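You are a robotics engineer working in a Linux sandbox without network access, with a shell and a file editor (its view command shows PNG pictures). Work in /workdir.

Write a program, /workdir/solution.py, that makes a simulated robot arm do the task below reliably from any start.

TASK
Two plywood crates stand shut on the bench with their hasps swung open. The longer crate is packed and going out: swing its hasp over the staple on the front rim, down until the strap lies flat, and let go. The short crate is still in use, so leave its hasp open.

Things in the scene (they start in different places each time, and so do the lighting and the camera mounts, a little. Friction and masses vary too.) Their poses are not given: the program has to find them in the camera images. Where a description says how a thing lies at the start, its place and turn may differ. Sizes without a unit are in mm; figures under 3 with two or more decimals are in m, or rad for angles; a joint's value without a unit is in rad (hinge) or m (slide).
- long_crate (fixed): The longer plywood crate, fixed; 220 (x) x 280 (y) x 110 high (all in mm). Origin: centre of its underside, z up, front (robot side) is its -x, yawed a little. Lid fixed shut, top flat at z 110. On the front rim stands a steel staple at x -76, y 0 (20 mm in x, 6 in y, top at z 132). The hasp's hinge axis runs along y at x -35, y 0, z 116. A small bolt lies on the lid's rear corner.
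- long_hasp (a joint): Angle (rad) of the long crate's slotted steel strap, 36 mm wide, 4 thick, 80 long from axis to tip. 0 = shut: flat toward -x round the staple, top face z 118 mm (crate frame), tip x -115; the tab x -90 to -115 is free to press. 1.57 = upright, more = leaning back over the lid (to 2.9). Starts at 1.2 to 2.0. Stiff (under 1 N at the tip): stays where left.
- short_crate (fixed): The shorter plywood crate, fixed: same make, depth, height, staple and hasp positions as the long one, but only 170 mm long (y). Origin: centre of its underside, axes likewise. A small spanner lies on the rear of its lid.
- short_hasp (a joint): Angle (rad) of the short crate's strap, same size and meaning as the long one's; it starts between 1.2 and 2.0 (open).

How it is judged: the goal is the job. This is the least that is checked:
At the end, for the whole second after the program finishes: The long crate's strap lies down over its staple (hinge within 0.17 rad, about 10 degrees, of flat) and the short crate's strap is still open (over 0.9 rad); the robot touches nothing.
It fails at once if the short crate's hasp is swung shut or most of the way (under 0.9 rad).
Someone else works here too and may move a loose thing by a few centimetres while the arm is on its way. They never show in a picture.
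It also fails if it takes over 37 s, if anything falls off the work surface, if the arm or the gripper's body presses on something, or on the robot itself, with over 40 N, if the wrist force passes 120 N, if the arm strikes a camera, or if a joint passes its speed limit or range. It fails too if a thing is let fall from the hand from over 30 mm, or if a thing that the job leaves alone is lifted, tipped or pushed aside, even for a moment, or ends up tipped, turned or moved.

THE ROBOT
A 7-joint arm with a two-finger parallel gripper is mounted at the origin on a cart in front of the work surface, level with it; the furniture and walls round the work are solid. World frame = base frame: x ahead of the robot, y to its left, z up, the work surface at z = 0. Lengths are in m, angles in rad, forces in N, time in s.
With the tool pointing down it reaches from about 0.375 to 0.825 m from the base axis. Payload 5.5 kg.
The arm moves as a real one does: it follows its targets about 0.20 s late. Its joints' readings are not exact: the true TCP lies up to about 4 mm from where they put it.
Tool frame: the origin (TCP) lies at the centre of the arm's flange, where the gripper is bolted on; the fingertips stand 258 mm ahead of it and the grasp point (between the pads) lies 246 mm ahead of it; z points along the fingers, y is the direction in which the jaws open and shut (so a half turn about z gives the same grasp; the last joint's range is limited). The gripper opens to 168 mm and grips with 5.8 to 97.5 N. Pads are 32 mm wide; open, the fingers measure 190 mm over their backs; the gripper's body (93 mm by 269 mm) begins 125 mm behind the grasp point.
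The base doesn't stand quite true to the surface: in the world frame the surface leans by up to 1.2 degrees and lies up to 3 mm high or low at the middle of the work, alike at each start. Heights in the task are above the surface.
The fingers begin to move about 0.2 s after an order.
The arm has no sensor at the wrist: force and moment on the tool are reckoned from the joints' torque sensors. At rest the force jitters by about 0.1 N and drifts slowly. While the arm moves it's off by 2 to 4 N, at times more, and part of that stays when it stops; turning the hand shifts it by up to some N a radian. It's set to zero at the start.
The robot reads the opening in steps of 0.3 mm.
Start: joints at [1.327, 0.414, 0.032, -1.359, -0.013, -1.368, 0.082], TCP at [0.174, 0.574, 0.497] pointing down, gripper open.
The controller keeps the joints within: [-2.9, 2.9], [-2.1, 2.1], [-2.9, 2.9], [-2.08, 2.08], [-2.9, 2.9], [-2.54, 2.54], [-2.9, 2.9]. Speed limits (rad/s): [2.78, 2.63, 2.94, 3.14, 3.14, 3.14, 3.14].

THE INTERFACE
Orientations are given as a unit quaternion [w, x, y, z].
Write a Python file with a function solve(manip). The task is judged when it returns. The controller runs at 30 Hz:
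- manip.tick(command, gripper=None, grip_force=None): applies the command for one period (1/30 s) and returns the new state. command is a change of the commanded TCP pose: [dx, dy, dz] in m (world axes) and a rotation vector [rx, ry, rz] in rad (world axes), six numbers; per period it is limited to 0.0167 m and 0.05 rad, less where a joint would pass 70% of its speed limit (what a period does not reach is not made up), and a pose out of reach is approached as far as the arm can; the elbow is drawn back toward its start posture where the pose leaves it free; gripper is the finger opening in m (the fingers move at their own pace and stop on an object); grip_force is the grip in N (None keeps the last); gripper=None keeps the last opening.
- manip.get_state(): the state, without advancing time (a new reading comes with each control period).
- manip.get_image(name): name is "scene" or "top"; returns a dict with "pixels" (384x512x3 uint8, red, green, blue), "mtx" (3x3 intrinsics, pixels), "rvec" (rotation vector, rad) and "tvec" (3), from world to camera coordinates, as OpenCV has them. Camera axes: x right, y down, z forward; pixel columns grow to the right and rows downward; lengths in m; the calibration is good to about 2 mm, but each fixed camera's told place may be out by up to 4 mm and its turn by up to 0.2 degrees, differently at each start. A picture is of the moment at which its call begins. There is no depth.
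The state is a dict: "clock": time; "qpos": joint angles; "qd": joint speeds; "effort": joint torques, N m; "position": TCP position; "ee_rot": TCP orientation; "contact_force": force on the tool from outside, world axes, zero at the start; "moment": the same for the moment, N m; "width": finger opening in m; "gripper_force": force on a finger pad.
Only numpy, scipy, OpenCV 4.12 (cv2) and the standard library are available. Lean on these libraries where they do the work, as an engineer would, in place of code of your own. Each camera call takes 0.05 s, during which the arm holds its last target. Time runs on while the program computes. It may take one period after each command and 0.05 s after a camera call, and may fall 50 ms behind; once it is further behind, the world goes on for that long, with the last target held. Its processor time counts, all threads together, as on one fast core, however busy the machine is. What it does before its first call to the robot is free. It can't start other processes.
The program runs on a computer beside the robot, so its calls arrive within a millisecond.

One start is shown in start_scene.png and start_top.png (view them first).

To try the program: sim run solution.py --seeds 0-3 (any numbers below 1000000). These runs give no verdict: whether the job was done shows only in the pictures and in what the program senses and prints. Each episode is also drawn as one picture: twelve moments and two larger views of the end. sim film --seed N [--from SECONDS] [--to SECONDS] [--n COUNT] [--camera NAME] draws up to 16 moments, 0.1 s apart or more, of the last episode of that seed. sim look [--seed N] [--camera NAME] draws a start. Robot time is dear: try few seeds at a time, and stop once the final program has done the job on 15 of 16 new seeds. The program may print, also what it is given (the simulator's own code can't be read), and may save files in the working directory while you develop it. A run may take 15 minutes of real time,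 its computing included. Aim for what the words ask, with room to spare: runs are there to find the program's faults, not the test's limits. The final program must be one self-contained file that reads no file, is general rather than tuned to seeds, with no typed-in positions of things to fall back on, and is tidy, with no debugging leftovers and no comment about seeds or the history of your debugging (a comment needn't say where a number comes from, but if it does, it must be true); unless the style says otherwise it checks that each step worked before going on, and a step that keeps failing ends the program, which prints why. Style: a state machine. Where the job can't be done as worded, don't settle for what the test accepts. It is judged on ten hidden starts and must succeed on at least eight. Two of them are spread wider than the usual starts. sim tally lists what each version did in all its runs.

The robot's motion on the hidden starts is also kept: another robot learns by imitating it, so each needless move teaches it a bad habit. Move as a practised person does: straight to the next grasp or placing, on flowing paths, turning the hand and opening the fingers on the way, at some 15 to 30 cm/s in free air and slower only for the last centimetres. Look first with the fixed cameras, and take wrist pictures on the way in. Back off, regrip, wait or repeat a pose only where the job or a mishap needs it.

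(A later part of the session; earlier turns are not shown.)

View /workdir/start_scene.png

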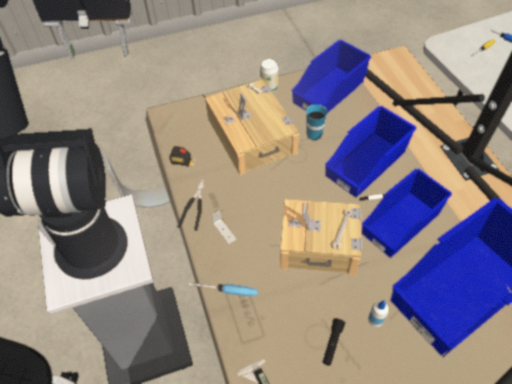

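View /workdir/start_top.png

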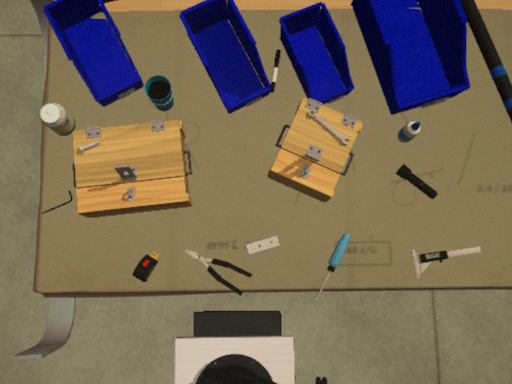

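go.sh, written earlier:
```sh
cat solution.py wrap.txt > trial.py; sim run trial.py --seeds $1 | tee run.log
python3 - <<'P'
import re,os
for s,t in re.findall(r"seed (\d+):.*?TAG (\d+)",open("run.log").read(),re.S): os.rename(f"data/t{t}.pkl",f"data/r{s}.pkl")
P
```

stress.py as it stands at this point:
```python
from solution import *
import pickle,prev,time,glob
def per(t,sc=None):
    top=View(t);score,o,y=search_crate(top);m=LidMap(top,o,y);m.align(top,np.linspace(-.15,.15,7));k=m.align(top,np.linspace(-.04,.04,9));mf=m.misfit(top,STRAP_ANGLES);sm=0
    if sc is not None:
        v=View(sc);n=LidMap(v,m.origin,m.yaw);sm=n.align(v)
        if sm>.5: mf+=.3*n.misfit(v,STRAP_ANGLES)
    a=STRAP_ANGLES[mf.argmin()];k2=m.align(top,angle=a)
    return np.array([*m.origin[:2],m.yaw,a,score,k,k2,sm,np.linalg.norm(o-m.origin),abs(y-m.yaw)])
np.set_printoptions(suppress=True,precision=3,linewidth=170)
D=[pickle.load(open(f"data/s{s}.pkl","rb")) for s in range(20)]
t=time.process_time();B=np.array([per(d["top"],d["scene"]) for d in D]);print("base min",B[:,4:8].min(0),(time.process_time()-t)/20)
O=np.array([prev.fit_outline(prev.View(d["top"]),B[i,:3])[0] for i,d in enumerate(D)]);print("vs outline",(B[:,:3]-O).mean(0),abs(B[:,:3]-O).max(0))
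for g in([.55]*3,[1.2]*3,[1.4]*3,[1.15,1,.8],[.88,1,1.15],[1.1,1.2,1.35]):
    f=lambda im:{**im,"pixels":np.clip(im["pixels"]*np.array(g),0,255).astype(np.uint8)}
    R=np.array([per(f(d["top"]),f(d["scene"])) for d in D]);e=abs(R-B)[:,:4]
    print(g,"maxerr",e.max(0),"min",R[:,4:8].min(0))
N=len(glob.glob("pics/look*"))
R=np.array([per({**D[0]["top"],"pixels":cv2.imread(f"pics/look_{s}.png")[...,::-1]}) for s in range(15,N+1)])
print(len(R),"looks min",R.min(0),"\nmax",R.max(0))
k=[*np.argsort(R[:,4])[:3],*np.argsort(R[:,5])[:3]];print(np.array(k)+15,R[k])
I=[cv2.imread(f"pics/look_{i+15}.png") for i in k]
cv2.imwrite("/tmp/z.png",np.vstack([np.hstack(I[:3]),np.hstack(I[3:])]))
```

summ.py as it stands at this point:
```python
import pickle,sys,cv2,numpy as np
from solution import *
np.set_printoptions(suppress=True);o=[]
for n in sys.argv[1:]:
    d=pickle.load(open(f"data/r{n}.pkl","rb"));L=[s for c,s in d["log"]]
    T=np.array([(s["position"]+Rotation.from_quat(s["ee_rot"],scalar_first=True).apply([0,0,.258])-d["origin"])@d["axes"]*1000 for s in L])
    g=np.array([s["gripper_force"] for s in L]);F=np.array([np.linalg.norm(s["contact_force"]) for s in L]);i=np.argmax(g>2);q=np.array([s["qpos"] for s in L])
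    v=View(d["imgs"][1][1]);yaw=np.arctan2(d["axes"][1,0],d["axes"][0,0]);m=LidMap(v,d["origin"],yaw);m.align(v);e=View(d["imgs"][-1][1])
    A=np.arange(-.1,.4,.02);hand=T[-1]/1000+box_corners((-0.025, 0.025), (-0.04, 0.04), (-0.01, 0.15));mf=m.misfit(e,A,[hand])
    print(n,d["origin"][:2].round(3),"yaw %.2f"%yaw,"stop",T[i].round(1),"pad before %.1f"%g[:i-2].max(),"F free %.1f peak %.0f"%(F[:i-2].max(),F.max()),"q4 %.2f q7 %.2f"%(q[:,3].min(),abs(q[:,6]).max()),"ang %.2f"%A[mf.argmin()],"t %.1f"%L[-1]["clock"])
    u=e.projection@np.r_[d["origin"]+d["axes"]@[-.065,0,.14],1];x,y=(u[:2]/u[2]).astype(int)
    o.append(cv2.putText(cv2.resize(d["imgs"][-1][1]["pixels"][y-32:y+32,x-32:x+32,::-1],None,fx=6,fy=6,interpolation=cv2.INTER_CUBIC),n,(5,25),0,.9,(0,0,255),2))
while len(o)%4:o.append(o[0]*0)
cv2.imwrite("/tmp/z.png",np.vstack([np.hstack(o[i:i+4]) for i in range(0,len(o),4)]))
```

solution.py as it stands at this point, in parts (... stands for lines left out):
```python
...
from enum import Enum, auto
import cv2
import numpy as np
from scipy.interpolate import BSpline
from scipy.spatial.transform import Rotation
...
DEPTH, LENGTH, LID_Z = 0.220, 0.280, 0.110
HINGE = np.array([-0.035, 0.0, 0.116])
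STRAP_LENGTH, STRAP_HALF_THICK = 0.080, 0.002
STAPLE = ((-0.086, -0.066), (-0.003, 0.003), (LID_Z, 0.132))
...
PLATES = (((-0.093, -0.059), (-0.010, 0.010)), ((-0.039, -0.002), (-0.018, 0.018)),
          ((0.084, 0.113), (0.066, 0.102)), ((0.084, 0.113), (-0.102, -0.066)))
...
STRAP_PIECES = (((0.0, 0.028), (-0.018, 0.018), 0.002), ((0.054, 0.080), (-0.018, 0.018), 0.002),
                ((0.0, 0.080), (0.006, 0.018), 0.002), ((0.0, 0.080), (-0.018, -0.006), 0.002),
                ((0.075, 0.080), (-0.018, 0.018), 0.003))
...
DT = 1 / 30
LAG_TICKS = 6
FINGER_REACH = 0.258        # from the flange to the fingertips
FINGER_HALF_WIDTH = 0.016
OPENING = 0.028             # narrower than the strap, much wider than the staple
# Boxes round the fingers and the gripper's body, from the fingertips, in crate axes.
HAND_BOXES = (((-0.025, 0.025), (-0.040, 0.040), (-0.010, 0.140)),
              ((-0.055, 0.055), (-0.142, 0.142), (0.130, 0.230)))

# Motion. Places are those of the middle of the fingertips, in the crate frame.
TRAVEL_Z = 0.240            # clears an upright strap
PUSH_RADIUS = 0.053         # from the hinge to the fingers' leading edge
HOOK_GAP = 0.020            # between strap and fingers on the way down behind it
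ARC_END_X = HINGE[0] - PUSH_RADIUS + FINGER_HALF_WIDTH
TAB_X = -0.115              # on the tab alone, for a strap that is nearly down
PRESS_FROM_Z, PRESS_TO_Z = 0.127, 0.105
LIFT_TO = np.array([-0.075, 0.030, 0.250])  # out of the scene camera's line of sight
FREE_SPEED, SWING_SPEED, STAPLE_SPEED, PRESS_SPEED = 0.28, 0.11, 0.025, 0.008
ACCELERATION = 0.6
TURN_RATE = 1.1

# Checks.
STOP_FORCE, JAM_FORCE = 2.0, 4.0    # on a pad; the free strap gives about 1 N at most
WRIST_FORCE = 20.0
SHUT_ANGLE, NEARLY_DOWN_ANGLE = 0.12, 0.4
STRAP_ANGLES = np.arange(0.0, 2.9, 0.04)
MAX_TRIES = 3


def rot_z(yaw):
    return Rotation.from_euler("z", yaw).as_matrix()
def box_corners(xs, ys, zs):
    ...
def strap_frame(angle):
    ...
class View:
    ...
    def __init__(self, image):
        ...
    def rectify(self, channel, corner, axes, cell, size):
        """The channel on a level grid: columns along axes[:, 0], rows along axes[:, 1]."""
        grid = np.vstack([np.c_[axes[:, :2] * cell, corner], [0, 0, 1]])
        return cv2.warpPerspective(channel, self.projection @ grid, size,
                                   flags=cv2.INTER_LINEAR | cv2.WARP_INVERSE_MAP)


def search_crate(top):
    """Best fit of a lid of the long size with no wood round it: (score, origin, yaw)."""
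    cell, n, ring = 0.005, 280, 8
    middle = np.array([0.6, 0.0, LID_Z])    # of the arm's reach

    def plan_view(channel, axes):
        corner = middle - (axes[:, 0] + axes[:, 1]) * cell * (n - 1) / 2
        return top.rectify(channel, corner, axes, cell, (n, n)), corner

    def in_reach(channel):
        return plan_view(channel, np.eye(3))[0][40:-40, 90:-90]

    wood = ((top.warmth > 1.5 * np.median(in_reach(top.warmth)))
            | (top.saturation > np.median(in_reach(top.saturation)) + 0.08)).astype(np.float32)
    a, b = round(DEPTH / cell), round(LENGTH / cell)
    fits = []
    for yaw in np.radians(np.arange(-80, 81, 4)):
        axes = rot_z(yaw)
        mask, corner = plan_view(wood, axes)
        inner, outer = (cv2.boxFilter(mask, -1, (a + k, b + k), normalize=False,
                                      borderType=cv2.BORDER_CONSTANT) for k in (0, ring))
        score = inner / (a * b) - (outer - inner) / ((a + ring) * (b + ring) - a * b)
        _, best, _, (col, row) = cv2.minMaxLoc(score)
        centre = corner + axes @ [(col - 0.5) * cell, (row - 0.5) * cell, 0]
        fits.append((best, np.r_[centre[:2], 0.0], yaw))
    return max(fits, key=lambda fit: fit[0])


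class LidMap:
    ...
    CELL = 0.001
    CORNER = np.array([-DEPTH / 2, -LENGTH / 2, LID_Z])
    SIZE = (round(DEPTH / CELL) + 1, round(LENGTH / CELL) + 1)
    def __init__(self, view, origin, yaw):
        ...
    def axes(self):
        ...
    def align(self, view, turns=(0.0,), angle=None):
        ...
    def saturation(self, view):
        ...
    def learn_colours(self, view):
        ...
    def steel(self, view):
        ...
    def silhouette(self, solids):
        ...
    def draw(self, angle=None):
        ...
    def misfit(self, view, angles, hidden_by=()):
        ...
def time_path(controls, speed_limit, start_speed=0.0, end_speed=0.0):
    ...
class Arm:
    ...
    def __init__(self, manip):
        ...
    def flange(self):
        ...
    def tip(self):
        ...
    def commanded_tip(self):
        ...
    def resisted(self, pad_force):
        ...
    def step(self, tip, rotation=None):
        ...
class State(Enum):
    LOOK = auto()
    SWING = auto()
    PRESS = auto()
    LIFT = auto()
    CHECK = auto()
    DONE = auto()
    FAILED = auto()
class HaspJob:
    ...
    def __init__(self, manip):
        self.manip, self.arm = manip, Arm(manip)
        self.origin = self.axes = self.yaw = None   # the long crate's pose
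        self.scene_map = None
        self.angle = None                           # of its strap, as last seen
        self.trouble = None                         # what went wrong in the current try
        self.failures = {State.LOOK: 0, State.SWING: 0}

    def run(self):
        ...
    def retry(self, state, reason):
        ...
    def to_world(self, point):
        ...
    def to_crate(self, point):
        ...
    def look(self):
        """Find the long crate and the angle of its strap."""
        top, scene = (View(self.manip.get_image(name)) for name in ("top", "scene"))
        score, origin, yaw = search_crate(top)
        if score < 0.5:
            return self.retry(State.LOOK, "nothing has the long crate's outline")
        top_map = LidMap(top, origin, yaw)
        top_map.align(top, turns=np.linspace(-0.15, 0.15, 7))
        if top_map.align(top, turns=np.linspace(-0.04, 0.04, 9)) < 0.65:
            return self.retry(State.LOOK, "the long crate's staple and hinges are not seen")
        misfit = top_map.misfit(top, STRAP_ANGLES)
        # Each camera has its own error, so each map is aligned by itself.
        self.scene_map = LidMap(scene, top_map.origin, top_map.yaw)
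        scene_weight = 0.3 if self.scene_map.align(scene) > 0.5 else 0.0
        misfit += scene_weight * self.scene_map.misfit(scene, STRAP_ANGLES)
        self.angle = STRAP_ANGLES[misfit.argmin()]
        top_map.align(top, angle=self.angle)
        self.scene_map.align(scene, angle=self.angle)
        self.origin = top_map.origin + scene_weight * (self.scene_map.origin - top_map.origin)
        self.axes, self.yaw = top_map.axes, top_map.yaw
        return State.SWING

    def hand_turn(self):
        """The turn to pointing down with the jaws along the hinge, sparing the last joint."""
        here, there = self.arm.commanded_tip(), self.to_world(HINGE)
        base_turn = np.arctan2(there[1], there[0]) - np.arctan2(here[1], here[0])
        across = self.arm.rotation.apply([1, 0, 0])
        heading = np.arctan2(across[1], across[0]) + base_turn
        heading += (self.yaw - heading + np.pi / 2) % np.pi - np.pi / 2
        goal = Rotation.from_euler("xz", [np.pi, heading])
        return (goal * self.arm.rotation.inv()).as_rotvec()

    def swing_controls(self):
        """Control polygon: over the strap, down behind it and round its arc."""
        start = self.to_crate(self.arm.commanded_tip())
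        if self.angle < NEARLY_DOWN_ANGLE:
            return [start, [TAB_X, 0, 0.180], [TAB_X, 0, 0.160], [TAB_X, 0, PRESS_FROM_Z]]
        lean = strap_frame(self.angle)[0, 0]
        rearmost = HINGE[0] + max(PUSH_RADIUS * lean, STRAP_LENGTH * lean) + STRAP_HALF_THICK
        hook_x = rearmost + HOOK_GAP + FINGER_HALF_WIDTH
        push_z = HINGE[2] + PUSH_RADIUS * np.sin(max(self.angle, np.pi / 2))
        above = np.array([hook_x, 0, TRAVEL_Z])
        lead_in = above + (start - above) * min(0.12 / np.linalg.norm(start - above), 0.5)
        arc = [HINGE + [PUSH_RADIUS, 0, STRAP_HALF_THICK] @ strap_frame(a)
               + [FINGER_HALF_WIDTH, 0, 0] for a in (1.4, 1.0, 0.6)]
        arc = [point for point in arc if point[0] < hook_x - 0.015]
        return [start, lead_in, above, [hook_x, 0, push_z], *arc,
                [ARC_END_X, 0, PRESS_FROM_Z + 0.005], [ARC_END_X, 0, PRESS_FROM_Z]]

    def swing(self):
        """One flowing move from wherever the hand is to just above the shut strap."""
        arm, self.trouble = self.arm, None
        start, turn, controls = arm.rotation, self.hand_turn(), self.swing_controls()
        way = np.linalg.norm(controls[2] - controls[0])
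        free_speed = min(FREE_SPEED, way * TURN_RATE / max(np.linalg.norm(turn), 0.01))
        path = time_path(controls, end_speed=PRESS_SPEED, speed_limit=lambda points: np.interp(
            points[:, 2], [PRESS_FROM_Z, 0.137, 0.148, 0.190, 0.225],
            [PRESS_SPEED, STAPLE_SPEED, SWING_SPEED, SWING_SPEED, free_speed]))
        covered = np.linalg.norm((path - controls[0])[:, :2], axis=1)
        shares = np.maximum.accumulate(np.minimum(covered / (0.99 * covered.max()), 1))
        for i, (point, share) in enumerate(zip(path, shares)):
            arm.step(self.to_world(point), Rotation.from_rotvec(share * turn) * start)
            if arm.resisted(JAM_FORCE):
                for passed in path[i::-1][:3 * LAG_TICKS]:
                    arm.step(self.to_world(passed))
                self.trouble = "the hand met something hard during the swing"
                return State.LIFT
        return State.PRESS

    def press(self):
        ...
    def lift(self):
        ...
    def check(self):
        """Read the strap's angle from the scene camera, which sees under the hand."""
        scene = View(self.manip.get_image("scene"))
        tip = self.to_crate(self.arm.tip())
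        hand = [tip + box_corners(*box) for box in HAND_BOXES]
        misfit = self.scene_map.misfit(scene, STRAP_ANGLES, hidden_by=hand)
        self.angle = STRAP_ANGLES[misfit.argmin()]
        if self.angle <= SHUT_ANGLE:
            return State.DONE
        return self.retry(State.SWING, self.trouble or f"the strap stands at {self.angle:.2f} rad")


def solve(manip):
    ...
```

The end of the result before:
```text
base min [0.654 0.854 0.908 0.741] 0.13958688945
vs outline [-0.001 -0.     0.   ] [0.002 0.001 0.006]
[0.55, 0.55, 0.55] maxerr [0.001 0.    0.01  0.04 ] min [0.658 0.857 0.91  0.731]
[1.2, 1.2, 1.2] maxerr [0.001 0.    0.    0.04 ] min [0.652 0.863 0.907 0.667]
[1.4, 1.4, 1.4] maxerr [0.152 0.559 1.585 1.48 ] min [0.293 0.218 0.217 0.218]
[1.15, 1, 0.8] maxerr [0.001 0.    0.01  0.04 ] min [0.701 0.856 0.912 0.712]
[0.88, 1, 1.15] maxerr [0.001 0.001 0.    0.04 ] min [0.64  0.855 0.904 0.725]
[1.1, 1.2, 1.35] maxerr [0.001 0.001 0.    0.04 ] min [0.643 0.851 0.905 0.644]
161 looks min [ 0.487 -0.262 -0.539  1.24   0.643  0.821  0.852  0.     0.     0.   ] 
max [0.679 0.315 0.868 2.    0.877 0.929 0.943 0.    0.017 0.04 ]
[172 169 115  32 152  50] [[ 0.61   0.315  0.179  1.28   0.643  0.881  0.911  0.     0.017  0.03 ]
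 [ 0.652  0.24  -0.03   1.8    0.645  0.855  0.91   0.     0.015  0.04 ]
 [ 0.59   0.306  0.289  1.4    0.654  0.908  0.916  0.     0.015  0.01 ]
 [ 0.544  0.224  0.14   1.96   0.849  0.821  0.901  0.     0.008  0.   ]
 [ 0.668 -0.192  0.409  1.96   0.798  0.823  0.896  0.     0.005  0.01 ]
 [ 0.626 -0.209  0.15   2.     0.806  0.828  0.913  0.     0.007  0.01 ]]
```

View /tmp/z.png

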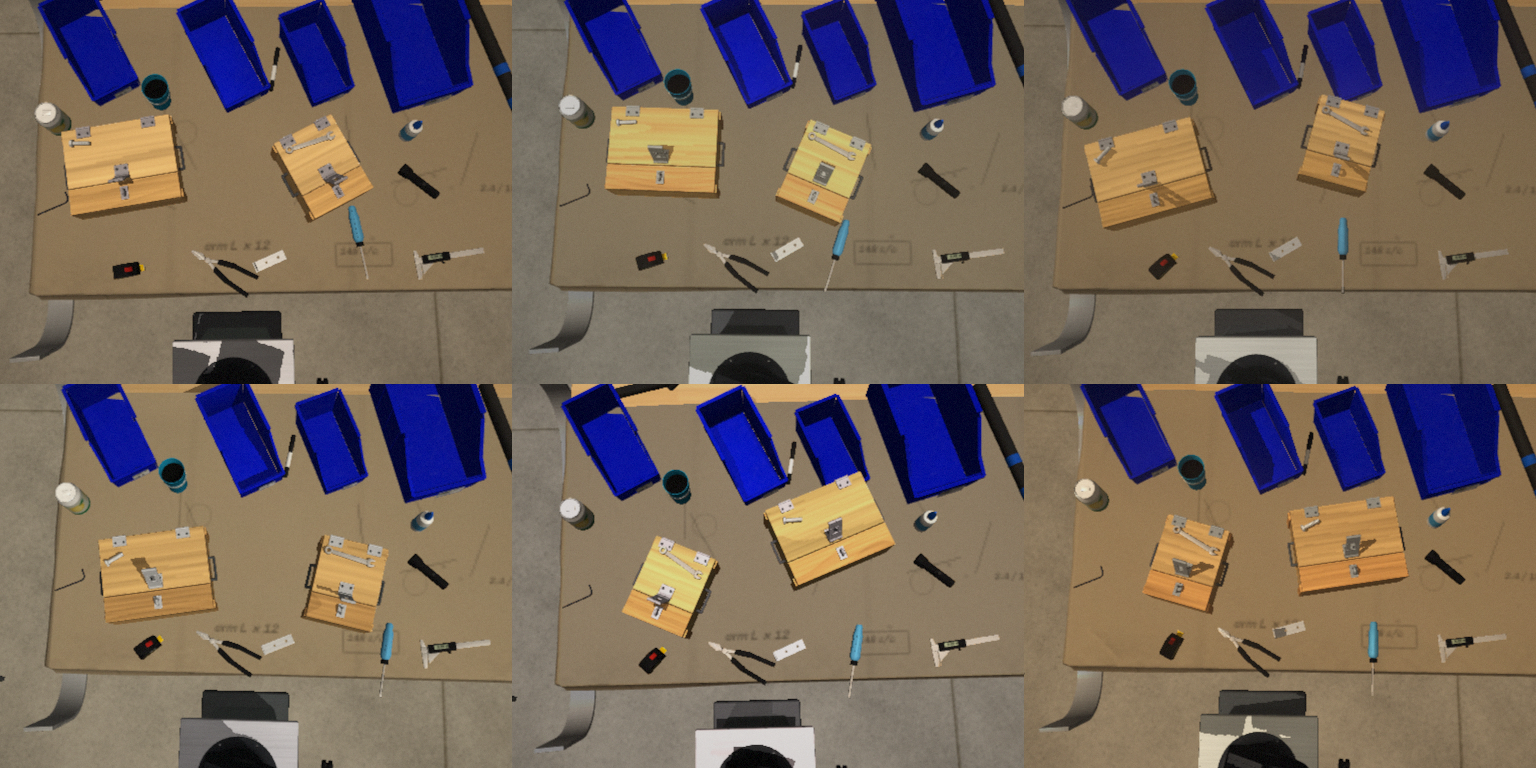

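```bash
cd /workdir; python3 - <<'E'
s=open("solution.py").read()
def rep(a,b):
    global s
    assert s.count(a)==1,a
    s=s.replace(a,b)
def between(a,b,new):
    global s
    i=s.index(a);j=s.index(b,i);s=s[:i]+new+s[j:]
between("def search_crate","    cell, n, ring",'''def search_crate(top, ruled_out):
    """Best fit of a lid of the long size with no wood round it: (score, origin, yaw).

    Places near the points in ruled_out are passed over.
    """
''')
between("    wood = (","    a, b =",'''    bench, lid = np.percentile(in_reach(top.warmth), [50, 95])
    wood = ((top.warmth > max((bench + lid) / 2, 1.25 * bench))
            | (top.saturation > np.median(in_reach(top.saturation)) + 0.08)).astype(np.float32)
''')
rep('''        _, best, _, (col, row) = cv2.minMaxLoc(score)
''','''        for place in ruled_out:
            col, row = np.round((place - corner) @ axes / cell).astype(int)[:2]
            cv2.circle(score, (int(col), int(row)), round(0.1 / cell), -1.0, cv2.FILLED)
        _, best, _, (col, row) = cv2.minMaxLoc(score)
''')
rep("search_crate(top)","search_crate(top, self.ruled_out)")
rep('''< 0.65:
''','''< 0.7:
            self.ruled_out.append(origin)
''')
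rep("        self.scene_map = None\n","        self.ruled_out = []                         # outlines that were not the long crate\n        self.scene_map = None\n")
between("    def hand_turn","    def swing_controls","")
rep('''        start, turn, controls = arm.rotation, self.hand_turn(), self.swing_controls()
        way = np.linalg.norm(controls[2] - controls[0])
''','''        start, controls = arm.rotation, self.swing_controls()
        jaws_along_hinge = Rotation.from_euler("xz", [np.pi, self.yaw])
        turn = (jaws_along_hinge * start.inv()).as_rotvec()
        way = np.linalg.norm(controls[-1] - controls[0])
''')
rep('''        arc = [HINGE''','''        midway = self.to_world((start + lead_in) / 2)
        midway[:2] *= max(BASE_BERTH / np.linalg.norm(midway[:2]), 1.0)
        arc = [HINGE''')
rep("return [start, lead_in, above,","return [start, self.to_crate(midway), lead_in, above,")
rep("PUSH_RADIUS = 0.053 ","BASE_BERTH = 0.43           # from the base axis, halfway to the crate\nPUSH_RADIUS = 0.053 ")
between("            if arm.resisted(JAM_FORCE):","        return State.PRESS",'''            due = self.to_world(path[max(i - LAG_TICKS, 0)])
            if arm.resisted(JAM_FORCE):
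                self.trouble = "the hand met something hard during the swing"
            elif np.linalg.norm(arm.tip() - due) > STRAY_DISTANCE:
                self.trouble = "the hand did not follow its path"
            if self.trouble:
                for passed in path[i::-1][:3 * LAG_TICKS]:
                    arm.step(self.to_world(passed))
                return State.LIFT
''')
rep("WRIST_FORCE = 20.0","WRIST_FORCE = 20.0\nSTRAY_DISTANCE = 0.025")
rep("SHUT_ANGLE, NEARLY_DOWN_ANGLE = 0.12,","SHUT_ANGLE, NEARLY_DOWN_ANGLE = 0.10,")
rep('''        return self.retry(State.SWING,''','''        if np.linalg.norm(self.arm.tip() - self.arm.commanded_tip()) > STRAY_DISTANCE / 2:
            self.arm = Arm(self.manip)  # take up the commanded pose from where the arm is
        return self.retry(State.SWING,''')
open("solution.py","w").write(s)
E
sed -i 's/search_crate(top)/search_crate(top,[])/' stress.py; python3 stress.py | head -11; python3 - <<'E'
from solution import *
import pickle
r=[]
for s in range(20):
    top=View(pickle.load(open(f"data/s{s}.pkl","rb"))["top"]);a=search_crate(top,[]);b=search_crate(top,[a[1]]);m=LidMap(top,*b[1:]);m.align(top,np.linspace(-.15,.15,7))
    r.append((a[0],b[0],m.align(top,np.linspace(-.04,.04,9))))
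print("long score, runner-up score, runner-up hardware match: min/max",np.min(r,0),np.max(r,0))
for n in(1,2,3,4,5,8):
    d=pickle.load(open(f"data/r{n}.pkl","rb"));C=d["p0"]+np.cumsum([c[:3] for c,s in d["log"]],0);P=np.array([s["position"] for c,s in d["log"]])
    print(n,np.linalg.norm(P[6:]-C[:-6],axis=1).max())
E
cat solution.py | sed -n '1,75p;250,420p'
```

```text
base min [0.654 0.854 0.908 0.741] 0.15751377345
vs outline [-0.001 -0.     0.   ] [0.002 0.001 0.006]
[0.55, 0.55, 0.55] maxerr [0.   0.   0.01 0.  ] min [0.658 0.854 0.91  0.74 ]
[1.2, 1.2, 1.2] maxerr [0.001 0.    0.    0.04 ] min [0.653 0.863 0.907 0.667]
[1.4, 1.4, 1.4] maxerr [0.044 0.025 0.02  1.56 ] min [0.37  0.288 0.591 0.273]
[1.15, 1, 0.8] maxerr [0.001 0.    0.01  0.04 ] min [0.695 0.853 0.912 0.72 ]
[0.88, 1, 1.15] maxerr [0.001 0.001 0.    0.04 ] min [0.64  0.855 0.904 0.725]
[1.1, 1.2, 1.35] maxerr [0.001 0.001 0.    0.04 ] min [0.643 0.851 0.905 0.644]
161 looks min [ 0.487 -0.262 -0.539  1.24   0.645  0.821  0.852  0.     0.     0.   ] 
max [0.679 0.315 0.868 2.    0.879 0.929 0.943 0.    0.017 0.04 ]
[172 169 115  32 152  50] [[ 0.61   0.315  0.179  1.28   0.645  0.881  0.911  0.     0.017  0.03 ]
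long score, runner-up score, runner-up hardware match: min/max [0.65368354 0.54132795 0.20130689] [0.81494582 0.60523707 0.40427485]
1 0.006932895304258242
2 0.005986314063302079
3 0.006809314126329184
4 0.007295365042716774
5 0.0064802395868268905
8 0.0070130971069500584
"""Shut the long crate's hasp and leave the short crate's hasp open.

The fixed cameras give the crate's pose and the strap's angle. The fingers, a
little apart so that they bear on the strap's two sides and pass either side of
the staple, hook down behind the strap and sweep it round until its stop is
felt. They keep a fixed distance from the hinge, because sliding outward would
catch them on the rolled lip at the strap's tip. The hand then lifts off and a
picture confirms the job.

States: LOOK -> SWING -> PRESS -> LIFT -> CHECK -> DONE, or FAILED with a reason.
"""
from enum import Enum, auto

import cv2
import numpy as np
from scipy.interpolate import BSpline
from scipy.spatial.transform import Rotation

# The long crate, in its own frame (m).
DEPTH, LENGTH, LID_Z = 0.220, 0.280, 0.110
HINGE = np.array([-0.035, 0.0, 0.116])
STRAP_LENGTH, STRAP_HALF_THICK = 0.080, 0.002
STAPLE = ((-0.086, -0.066), (-0.003, 0.003), (LID_Z, 0.132))
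# Steel plates on the long crate's top as (x range, y range): the staple's
# plate, the hasp's leaf and the two lid hinges.
PLATES = (((-0.093, -0.059), (-0.010, 0.010)), ((-0.039, -0.002), (-0.018, 0.018)),
          ((0.084, 0.113), (0.066, 0.102)), ((0.084, 0.113), (-0.102, -0.066)))
# The strap as (range from the axis, y range, half thickness): four pieces round
# the slot, and the lip.
STRAP_PIECES = (((0.0, 0.028), (-0.018, 0.018), 0.002), ((0.054, 0.080), (-0.018, 0.018), 0.002),
                ((0.0, 0.080), (0.006, 0.018), 0.002), ((0.0, 0.080), (-0.018, -0.006), 0.002),
                ((0.075, 0.080), (-0.018, 0.018), 0.003))

# Robot.
DT = 1 / 30
LAG_TICKS = 6
FINGER_REACH = 0.258        # from the flange to the fingertips
FINGER_HALF_WIDTH = 0.016
OPENING = 0.028             # narrower than the strap, much wider than the staple
# Boxes round the fingers and the gripper's body, from the fingertips, in crate axes.
HAND_BOXES = (((-0.025, 0.025), (-0.040, 0.040), (-0.010, 0.140)),
              ((-0.055, 0.055), (-0.142, 0.142), (0.130, 0.230)))

# Motion. Places are those of the middle of the fingertips, in the crate frame.
TRAVEL_Z = 0.240            # clears an upright strap
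BASE_BERTH = 0.43           # from the base axis, halfway to the crate
PUSH_RADIUS = 0.053         # from the hinge to the fingers' leading edge
HOOK_GAP = 0.020            # between strap and fingers on the way down behind it
ARC_END_X = HINGE[0] - PUSH_RADIUS + FINGER_HALF_WIDTH
TAB_X = -0.115              # on the tab alone, for a strap that is nearly down
PRESS_FROM_Z, PRESS_TO_Z = 0.127, 0.105
LIFT_TO = np.array([-0.075, 0.030, 0.250])  # out of the scene camera's line of sight
FREE_SPEED, SWING_SPEED, STAPLE_SPEED, PRESS_SPEED = 0.28, 0.11, 0.025, 0.008
ACCELERATION = 0.6
TURN_RATE = 1.1

# Checks.
STOP_FORCE, JAM_FORCE = 2.0, 4.0    # on a pad; the free strap gives about 1 N at most
WRIST_FORCE = 20.0
STRAY_DISTANCE = 0.025
SHUT_ANGLE, NEARLY_DOWN_ANGLE = 0.10, 0.4
STRAP_ANGLES = np.arange(0.0, 2.9, 0.04)
MAX_TRIES = 3


def rot_z(yaw):
    return Rotation.from_euler("z", yaw).as_matrix()


def box_corners(xs, ys, zs):
    return np.array([[x, y, z] for x in xs for y in ys for z in zs])


def strap_frame(angle):
    """Rows: along the strap, along its axis, out of its outer face."""
        return (self.state["gripper_force"] > pad_force
                or np.linalg.norm(self.state["contact_force"]) > WRIST_FORCE)

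    def step(self, tip, rotation=None):
        """One period towards a fingertip pose, with the fingers set to their opening."""
        rotation = self.rotation if rotation is None else rotation
        position = tip - rotation.apply([0, 0, FINGER_REACH])
        command = np.r_[position - self.position, (rotation * self.rotation.inv()).as_rotvec()]
        self.state = self.manip.tick(command, gripper=OPENING, grip_force=20.0)
        self.position, self.rotation = position, rotation


# ------------------------------------------------------------- state machine

class State(Enum):
    LOOK = auto()
    SWING = auto()
    PRESS = auto()
    LIFT = auto()
    CHECK = auto()
    DONE = auto()
    FAILED = auto()


class HaspJob:
    """Each state is a method that does its step, checks it and returns the next state."""

    def __init__(self, manip):
        self.manip, self.arm = manip, Arm(manip)
        self.origin = self.axes = self.yaw = None   # the long crate's pose
        self.ruled_out = []                         # outlines that were not the long crate
        self.scene_map = None
        self.angle = None                           # of its strap, as last seen
        self.trouble = None                         # what went wrong in the current try
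        self.failures = {State.LOOK: 0, State.SWING: 0}

    def run(self):
        steps = {State.LOOK: self.look, State.SWING: self.swing, State.PRESS: self.press,
                 State.LIFT: self.lift, State.CHECK: self.check}
        state = State.LOOK
        while state in steps:
            state = steps[state]()
        if state is State.DONE:
            print(f"Hasp shut: the strap is seen at {self.angle:.2f} rad.")

    def retry(self, state, reason):
        self.failures[state] += 1
        if self.failures[state] >= MAX_TRIES:
            print(f"Giving up after {MAX_TRIES} tries: {reason}.")
            return State.FAILED
        print(f"Trying again: {reason}.")
        return state

    def to_world(self, point):
        return self.origin + np.asarray(point) @ self.axes.T

    def to_crate(self, point):
        return (point - self.origin) @ self.axes

    def look(self):
        """Find the long crate and the angle of its strap."""
        top, scene = (View(self.manip.get_image(name)) for name in ("top", "scene"))
        score, origin, yaw = search_crate(top, self.ruled_out)
        if score < 0.5:
            return self.retry(State.LOOK, "nothing has the long crate's outline")
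        top_map = LidMap(top, origin, yaw)
        top_map.align(top, turns=np.linspace(-0.15, 0.15, 7))
        if top_map.align(top, turns=np.linspace(-0.04, 0.04, 9)) < 0.7:
            self.ruled_out.append(origin)
            return self.retry(State.LOOK, "the long crate's staple and hinges are not seen")
        misfit = top_map.misfit(top, STRAP_ANGLES)
        # Each camera has its own error, so each map is aligned by itself.
        self.scene_map = LidMap(scene, top_map.origin, top_map.yaw)
        scene_weight = 0.3 if self.scene_map.align(scene) > 0.5 else 0.0
        misfit += scene_weight * self.scene_map.misfit(scene, STRAP_ANGLES)
        self.angle = STRAP_ANGLES[misfit.argmin()]
        top_map.align(top, angle=self.angle)
        self.scene_map.align(scene, angle=self.angle)
        self.origin = top_map.origin + scene_weight * (self.scene_map.origin - top_map.origin)
        self.axes, self.yaw = top_map.axes, top_map.yaw
        return State.SWING

    def swing_controls(self):
        """Control polygon: over the strap, down behind it and round its arc."""
        start = self.to_crate(self.arm.commanded_tip())
        if self.angle < NEARLY_DOWN_ANGLE:
            return [start, [TAB_X, 0, 0.180], [TAB_X, 0, 0.160], [TAB_X, 0, PRESS_FROM_Z]]
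        lean = strap_frame(self.angle)[0, 0]
        rearmost = HINGE[0] + max(PUSH_RADIUS * lean, STRAP_LENGTH * lean) + STRAP_HALF_THICK
        hook_x = rearmost + HOOK_GAP + FINGER_HALF_WIDTH
        push_z = HINGE[2] + PUSH_RADIUS * np.sin(max(self.angle, np.pi / 2))
        above = np.array([hook_x, 0, TRAVEL_Z])
        lead_in = above + (start - above) * min(0.12 / np.linalg.norm(start - above), 0.5)
        midway = self.to_world((start + lead_in) / 2)
        midway[:2] *= max(BASE_BERTH / np.linalg.norm(midway[:2]), 1.0)
        arc = [HINGE + [PUSH_RADIUS, 0, STRAP_HALF_THICK] @ strap_frame(a)
               + [FINGER_HALF_WIDTH, 0, 0] for a in (1.4, 1.0, 0.6)]
        arc = [point for point in arc if point[0] < hook_x - 0.015]
        return [start, self.to_crate(midway), lead_in, above, [hook_x, 0, push_z], *arc,
                [ARC_END_X, 0, PRESS_FROM_Z + 0.005], [ARC_END_X, 0, PRESS_FROM_Z]]

    def swing(self):
        """One flowing move from wherever the hand is to just above the shut strap."""
        arm, self.trouble = self.arm, None
        start, controls = arm.rotation, self.swing_controls()
        jaws_along_hinge = Rotation.from_euler("xz", [np.pi, self.yaw])
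        turn = (jaws_along_hinge * start.inv()).as_rotvec()
        way = np.linalg.norm(controls[-1] - controls[0])
        free_speed = min(FREE_SPEED, way * TURN_RATE / max(np.linalg.norm(turn), 0.01))
        path = time_path(controls, end_speed=PRESS_SPEED, speed_limit=lambda points: np.interp(
            points[:, 2], [PRESS_FROM_Z, 0.137, 0.148, 0.190, 0.225],
            [PRESS_SPEED, STAPLE_SPEED, SWING_SPEED, SWING_SPEED, free_speed]))
        covered = np.linalg.norm((path - controls[0])[:, :2], axis=1)
        shares = np.maximum.accumulate(np.minimum(covered / (0.99 * covered.max()), 1))
        for i, (point, share) in enumerate(zip(path, shares)):
            arm.step(self.to_world(point), Rotation.from_rotvec(share * turn) * start)
            due = self.to_world(path[max(i - LAG_TICKS, 0)])
            if arm.resisted(JAM_FORCE):
                self.trouble = "the hand met something hard during the swing"
            elif np.linalg.norm(arm.tip() - due) > STRAY_DISTANCE:
                self.trouble = "the hand did not follow its path"
            if self.trouble:
                for passed in path[i::-1][:3 * LAG_TICKS]:
                    arm.step(self.to_world(passed))
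                return State.LIFT
        return State.PRESS

    def press(self):
        """Carry on down until the strap's stop is felt."""
        arm = self.arm
        x, y, _ = self.to_crate(arm.commanded_tip())
        for z in np.arange(PRESS_FROM_Z, PRESS_TO_Z, -PRESS_SPEED * DT)[1:]:
            arm.step(self.to_world([x, y, z]))
            if arm.resisted(STOP_FORCE):
                return State.LIFT
        self.trouble = "the strap was not felt to reach its stop"
        return State.LIFT

    def lift(self):
        """Straight up off the strap, then a little aside."""
        start = self.to_crate(self.arm.commanded_tip())
        path = time_path([start, [start[0], start[1], LIFT_TO[2] - 0.02], LIFT_TO],
                         start_speed=0.04, speed_limit=lambda points: FREE_SPEED)
        for point in [*path, *[LIFT_TO] * LAG_TICKS]:
            self.arm.step(self.to_world(point))
        return State.CHECK

    def check(self):
        """Read the strap's angle from the scene camera, which sees under the hand."""
        scene = View(self.manip.get_image("scene"))
        tip = self.to_crate(self.arm.tip())
        hand = [tip + box_corners(*box) for box in HAND_BOXES]
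        misfit = self.scene_map.misfit(scene, STRAP_ANGLES, hidden_by=hand)
        self.angle = STRAP_ANGLES[misfit.argmin()]
        if self.angle <= SHUT_ANGLE:
            return State.DONE
        if np.linalg.norm(self.arm.tip() - self.arm.commanded_tip()) > STRAY_DISTANCE / 2:
            self.arm = Arm(self.manip)  # take up the commanded pose from where the arm is
        return self.retry(State.SWING, self.trouble or f"the strap stands at {self.angle:.2f} rad")


def solve(manip):
    HaspJob(manip).run()
```

```bash
cd /workdir; python3 - <<'E'
s=open("solution.py").read()
def rep(a,b):
    global s
    assert s.count(a)==1,a
    s=s.replace(a,b)
rep("[start, [TAB_X, 0, 0.180], [TAB_X, 0, 0.160], [TAB_X, 0, PRESS_FROM_Z]]","[start, [TAB_X, 0, TRAVEL_Z], [TAB_X, 0, PRESS_FROM_Z]]")
rep("[start, [TAB_X, 0, TRAVEL_Z], [TAB_X, 0, PRESS_FROM_Z]]","[start, *([TAB_X, 0, z] for z in (TRAVEL_Z, 0.170, PRESS_FROM_Z))]")
rep('''        self.ruled_out = []                         # outlines that were not the long crate
        self.scene_map = None
        self.angle = None                           # of its strap, as last seen
''','''        self.angle = None                           # of its strap, as last seen
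        self.scene_map = None                       # of its top, for the closing check
        self.ruled_out = []                         # outlines that were not the long crate
''')
open("solution.py","w").write(s)
E
bash go.sh 300-303 | grep -v -e drawn -e TAG -e printed; python3 summ.py 300 301 302 303
```

View /tmp/z.png

```text
seed 300: ran (8.47 s, 0.12 s of it while the program computed)
  peaks (forces smoothed over 0.04 s; joint_speed as a share of its limit): {'wrist_N': 17.04, 'joint_speed': 0.2}
    Hasp shut: the strap is seen at 0.00 rad.
seed 301: ran (9.12 s, 0.13 s of it while the program computed)
  peaks (forces smoothed over 0.04 s; joint_speed as a share of its limit): {'wrist_N': 13.08, 'joint_speed': 0.23}
    Hasp shut: the strap is seen at 0.00 rad.
seed 302: ran (9.38 s, 0.13 s of it while the program computed)
  peaks (forces smoothed over 0.04 s; joint_speed as a share of its limit): {'wrist_N': 13.62, 'joint_speed': 0.24}
    Hasp shut: the strap is seen at 0.00 rad.
seed 303: ran (9.09 s, 0.14 s of it while the program computed)
  peaks (forces smoothed over 0.04 s; joint_speed as a share of its limit): {'wrist_N': 12.94, 'joint_speed': 0.22}
    Hasp shut: the strap is seen at 0.00 rad.
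4 run
300 [0.593 0.066] yaw 0.10 stop [-71.7  -0.  119.8] pad before 0.9 F free 6.0 peak 19 q4 -1.70 q7 0.12 ang 0.00 t 7.1
301 [ 0.638 -0.21 ] yaw 0.15 stop [-71.7   0.  121.9] pad before 0.5 F free 5.5 peak 14 q4 -1.71 q7 0.52 ang 0.00 t 7.8
302 [ 0.584 -0.266] yaw 0.23 stop [-71.8   0.  121.6] pad before 0.6 F free 4.3 peak 17 q4 -1.74 q7 0.73 ang -0.04 t 8.0
303 [ 0.661 -0.179] yaw 0.41 stop [-71.8   0.  122.1] pad before 0.7 F free 7.2 peak 19 q4 -1.67 q7 0.73 ang -0.04 t 7.7
```

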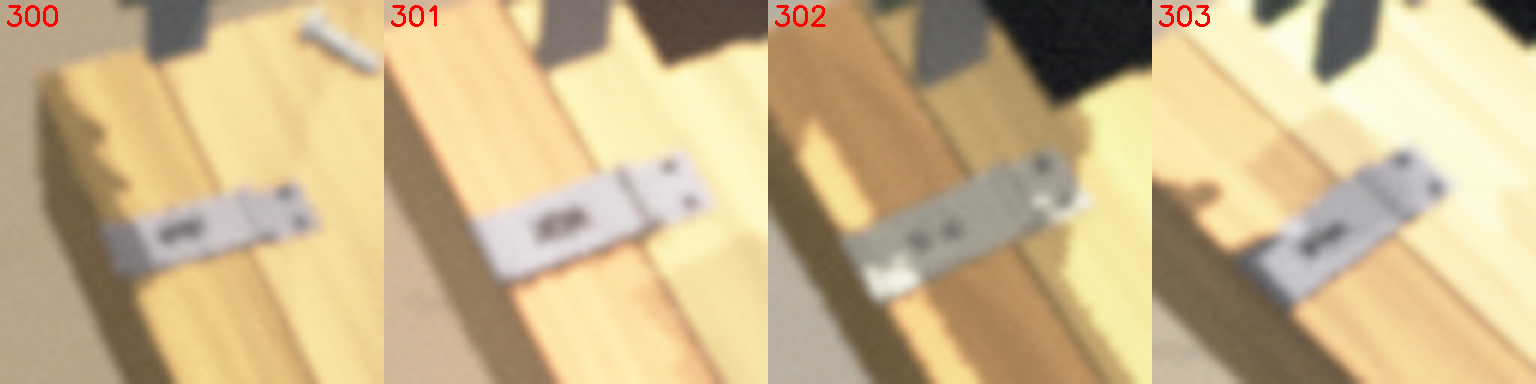

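```bash
cd /workdir; sim run solution.py --seeds 304-309 > a.log;  sim run solution.py --seeds 310-315 >> a.log; grep -v -e drawn -e printed a.log; python3 - <<'E'
import cv2,glob,numpy as np
o=[]
for s in range(300,316):
    f=glob.glob(f"pics/film_*_{s}.png")
    if not f: print("no picture",s);continue
    a=cv2.imread(f[0])[675:,600:][40:360,170:470]
    o.append(cv2.putText(cv2.resize(a,None,fx=1.5,fy=1.5,interpolation=cv2.INTER_CUBIC),str(s),(5,470),0,.9,(0,0,255),2))
while len(o)%4:o.append(o[0]*0)
cv2.imwrite("/tmp/z.png",np.vstack([np.hstack(o[i:i+4]) for i in range(0,len(o),4)]))
E
```

View /tmp/z.png

```text
seed 304: ran (8.24 s, 0.12 s of it while the program computed)
  peaks (forces smoothed over 0.04 s; joint_speed as a share of its limit): {'wrist_N': 20.36, 'joint_speed': 0.18}
    Hasp shut: the strap is seen at 0.00 rad.
seed 305: ran (9.44 s, 0.12 s of it while the program computed)
  peaks (forces smoothed over 0.04 s; joint_speed as a share of its limit): {'wrist_N': 14.24, 'joint_speed': 0.23}
    Hasp shut: the strap is seen at 0.00 rad.
seed 306: ran (9.13 s, 0.12 s of it while the program computed)
  peaks (forces smoothed over 0.04 s; joint_speed as a share of its limit): {'wrist_N': 13.57, 'joint_speed': 0.24}
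    Hasp shut: the strap is seen at 0.00 rad.
seed 307: ran (8.24 s, 0.12 s of it while the program computed)
  peaks (forces smoothed over 0.04 s; joint_speed as a share of its limit): {'wrist_N': 24.25, 'joint_speed': 0.18}
    Hasp shut: the strap is seen at 0.00 rad.
seed 308: ran (9.24 s, 0.12 s of it while the program computed)
  peaks (forces smoothed over 0.04 s; joint_speed as a share of its limit): {'wrist_N': 12.97, 'joint_speed': 0.23}
    Hasp shut: the strap is seen at 0.00 rad.
seed 309: ran (9.14 s, 0.12 s of it while the program computed)
  peaks (forces smoothed over 0.04 s; joint_speed as a share of its limit): {'wrist_N': 16.78, 'joint_speed': 0.25}
    Hasp shut: the strap is seen at 0.04 rad.
6 run
seed 310: ran (8.17 s, 0.12 s of it while the program computed)
  peaks (forces smoothed over 0.04 s; joint_speed as a share of its limit): {'wrist_N': 29.34, 'joint_speed': 0.18}
    Hasp shut: the strap is seen at 0.04 rad.
seed 311: ran (8.11 s, 0.12 s of it while the program computed)
  peaks (forces smoothed over 0.04 s; joint_speed as a share of its limit): {'wrist_N': 20.73, 'joint_speed': 0.18}
    Hasp shut: the strap is seen at 0.04 rad.
seed 312: ran (8.34 s, 0.12 s of it while the program computed)
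  peaks (forces smoothed over 0.04 s; joint_speed as a share of its limit): {'wrist_N': 23.04, 'joint_speed': 0.18}
    Hasp shut: the strap is seen at 0.00 rad.
seed 313: ran (8.37 s, 0.12 s of it while the program computed)
  peaks (forces smoothed over 0.04 s; joint_speed as a share of its limit): {'wrist_N': 22.54, 'joint_speed': 0.17}
    Hasp shut: the strap is seen at 0.04 rad.
seed 314: ran (9.21 s, 0.12 s of it while the program computed)
  peaks (forces smoothed over 0.04 s; joint_speed as a share of its limit): {'wrist_N': 15.1, 'joint_speed': 0.26}
    Hasp shut: the strap is seen at 0.00 rad.
seed 315: ran (9.27 s, 0.12 s of it while the program computed)
  peaks (forces smoothed over 0.04 s; joint_speed as a share of its limit): {'wrist_N': 15.28, 'joint_speed': 0.22}
    Hasp shut: the strap is seen at 0.00 rad.
6 run
```

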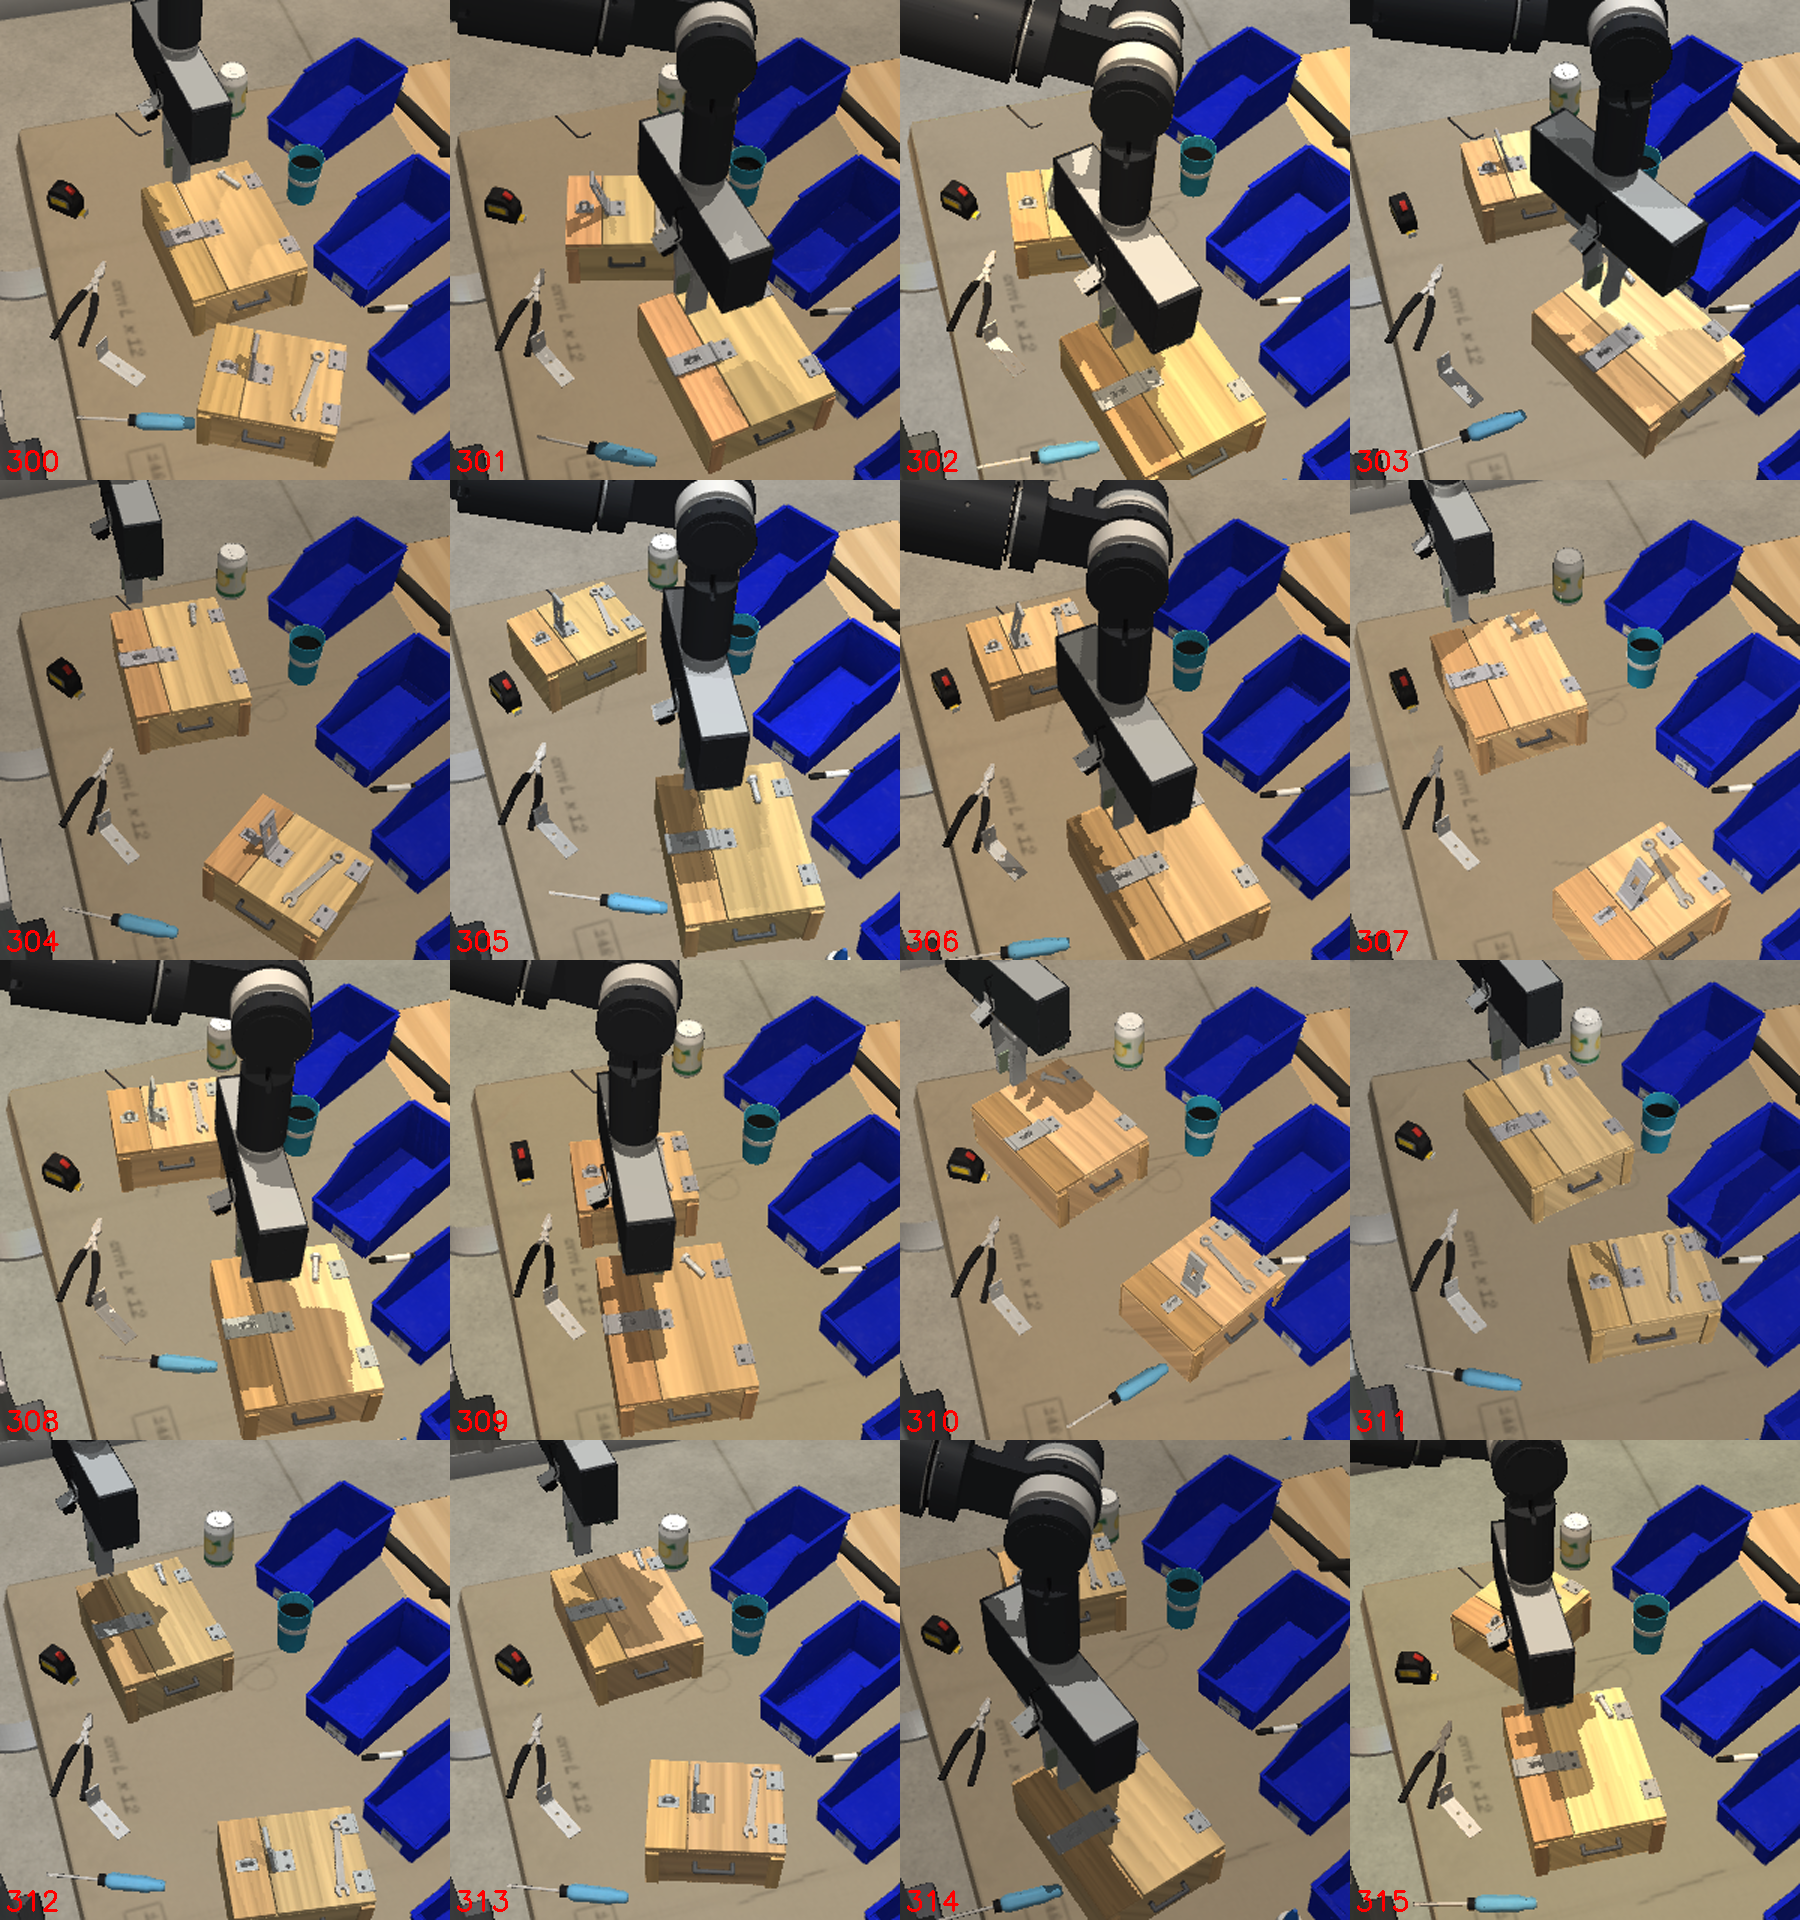

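```bash
cd /workdir; python3 - <<'E'
import cv2,glob,numpy as np
from solution import *
o=[cv2.resize(cv2.imread(glob.glob(f"pics/film_*_{s}.png")[0])[675:,:600][100:320,60:300],None,fx=1.8,fy=1.8,interpolation=cv2.INTER_CUBIC) for s in(302,309,314,315)]
cv2.imwrite("/tmp/z.png",np.hstack(o))
class M:
    def __init__(s,p): s.p=np.array(p);s.T=[]
    def get_state(s): return dict(position=s.p.copy(),ee_rot=[0,1,0,0],contact_force=[0,0,0],gripper_force=0)
    def tick(s,c,**k): s.p+=c[:3];s.T.append(s.p.copy());return s.get_state()
import solution;solution.STRAY_DISTANCE=9
for a in(.28,.6,1.5):
    m=M(LIFT_TO+[.6,0,.258]);j=HaspJob(m);j.origin=np.array([.6,0,0]);j.axes=np.eye(3);j.yaw=0;j.angle=a
    print(a,j.swing(),len(m.T),((np.array(m.T)-[.6,0,.258])[::6]*1000).round().astype(int).tolist())
E
sim tally | tail -20; python3 -m pyflakes solution.py 2>&1 | head; grep -n -i -e seed -e debug solution.py
```

View /tmp/z.png

```text
0.28 State.PRESS 59 [[-76, 30, 250], [-87, 21, 246], [-109, 5, 228], [-115, 0, 200], [-115, 0, 176], [-115, 0, 155], [-115, 0, 139], [-115, 0, 134], [-115, 0, 131], [-115, 0, 128]]
0.6 State.PRESS 66 [[-75, 30, 250], [-63, 20, 247], [-48, 6, 242], [-41, 0, 220], [-41, 0, 188], [-46, 0, 167], [-59, 0, 150], [-68, 0, 138], [-70, 0, 134], [-71, 0, 131], [-72, 0, 129]]
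1.5 State.PRESS 80 [[-75, 30, 250], [-60, 24, 248], [-28, 11, 244], [-8, 3, 236], [-1, 0, 206], [-3, 0, 180], [-14, 0, 169], [-35, 0, 166], [-54, 0, 155], [-66, 0, 141], [-69, 0, 135], [-71, 0, 132], [-72, 0, 129], [-72, 0, 127]]
version 1, capture.py: 2 runs, on seeds 0-1; peak wrist force 0 N, highest fall 0 mm, largest shift of a thing to be left alone 0 mm
version 2, capture.py: 20 runs, on seeds 0-19; peak wrist force 0 N, highest fall 0 mm, largest shift of a thing to be left alone 0 mm
version 3, trial.py: 1 runs, on seeds 1; peak wrist force 121 N, highest fall 0 mm, largest shift of a thing to be left alone 0 mm
version 4, probe.py: 1 runs, on seeds 1; peak wrist force 2 N, highest fall 0 mm, largest shift of a thing to be left alone 0 mm
version 5, trial.py: 1 runs, on seeds 1; peak wrist force 58 N, highest fall 0 mm, largest shift of a thing to be left alone 0 mm
version 6, trial.py: 4 runs, on seeds 2-5; peak wrist force 28 N, highest fall 0 mm, largest shift of a thing to be left alone 0 mm
version 7, trial.py: 1 runs, on seeds 6; peak wrist force 34 N, highest fall 0 mm, largest shift of a thing to be left alone 0 mm
version 8, trial.py: 1 runs, on seeds 8; peak wrist force 13 N, highest fall 0 mm, largest shift of a thing to be left alone 0 mm
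version 9, trial.py: 1 runs, on seeds 14; peak wrist force 38 N, highest fall 0 mm, largest shift of a thing to be left alone 0 mm
version 10, trial.py: 4 runs, on seeds 300-303; peak wrist force 17 N, highest fall 0 mm, largest shift of a thing to be left alone 0 mm
version 11, solution.py as it stands: 12 runs, on seeds 304-315; peak wrist force 29 N, highest fall 0 mm, largest shift of a thing to be left alone 0 mm
```

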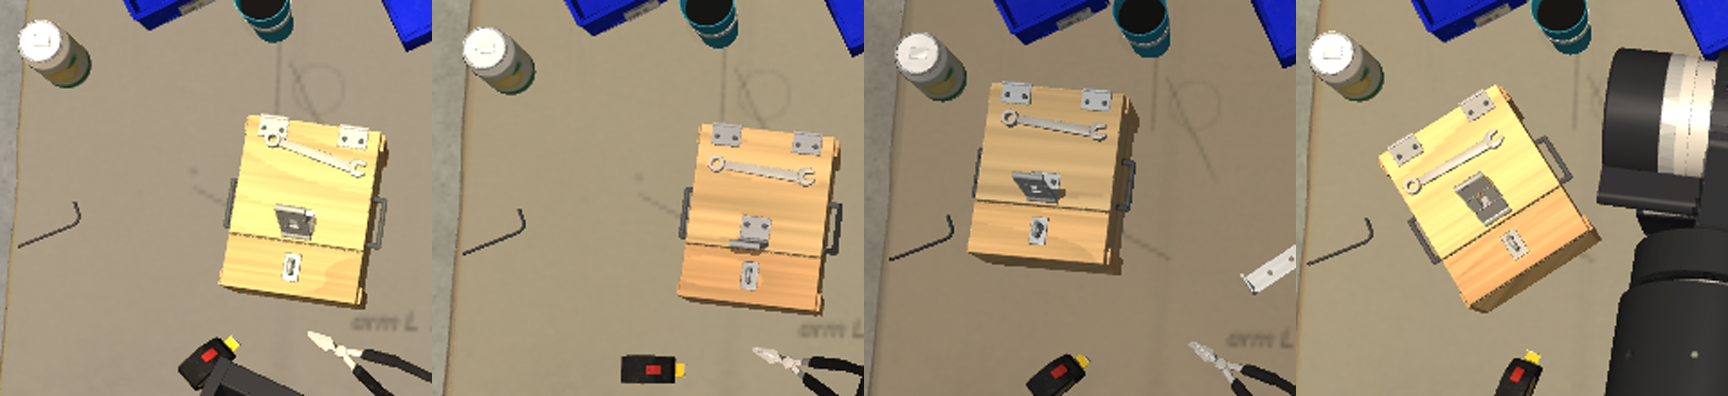

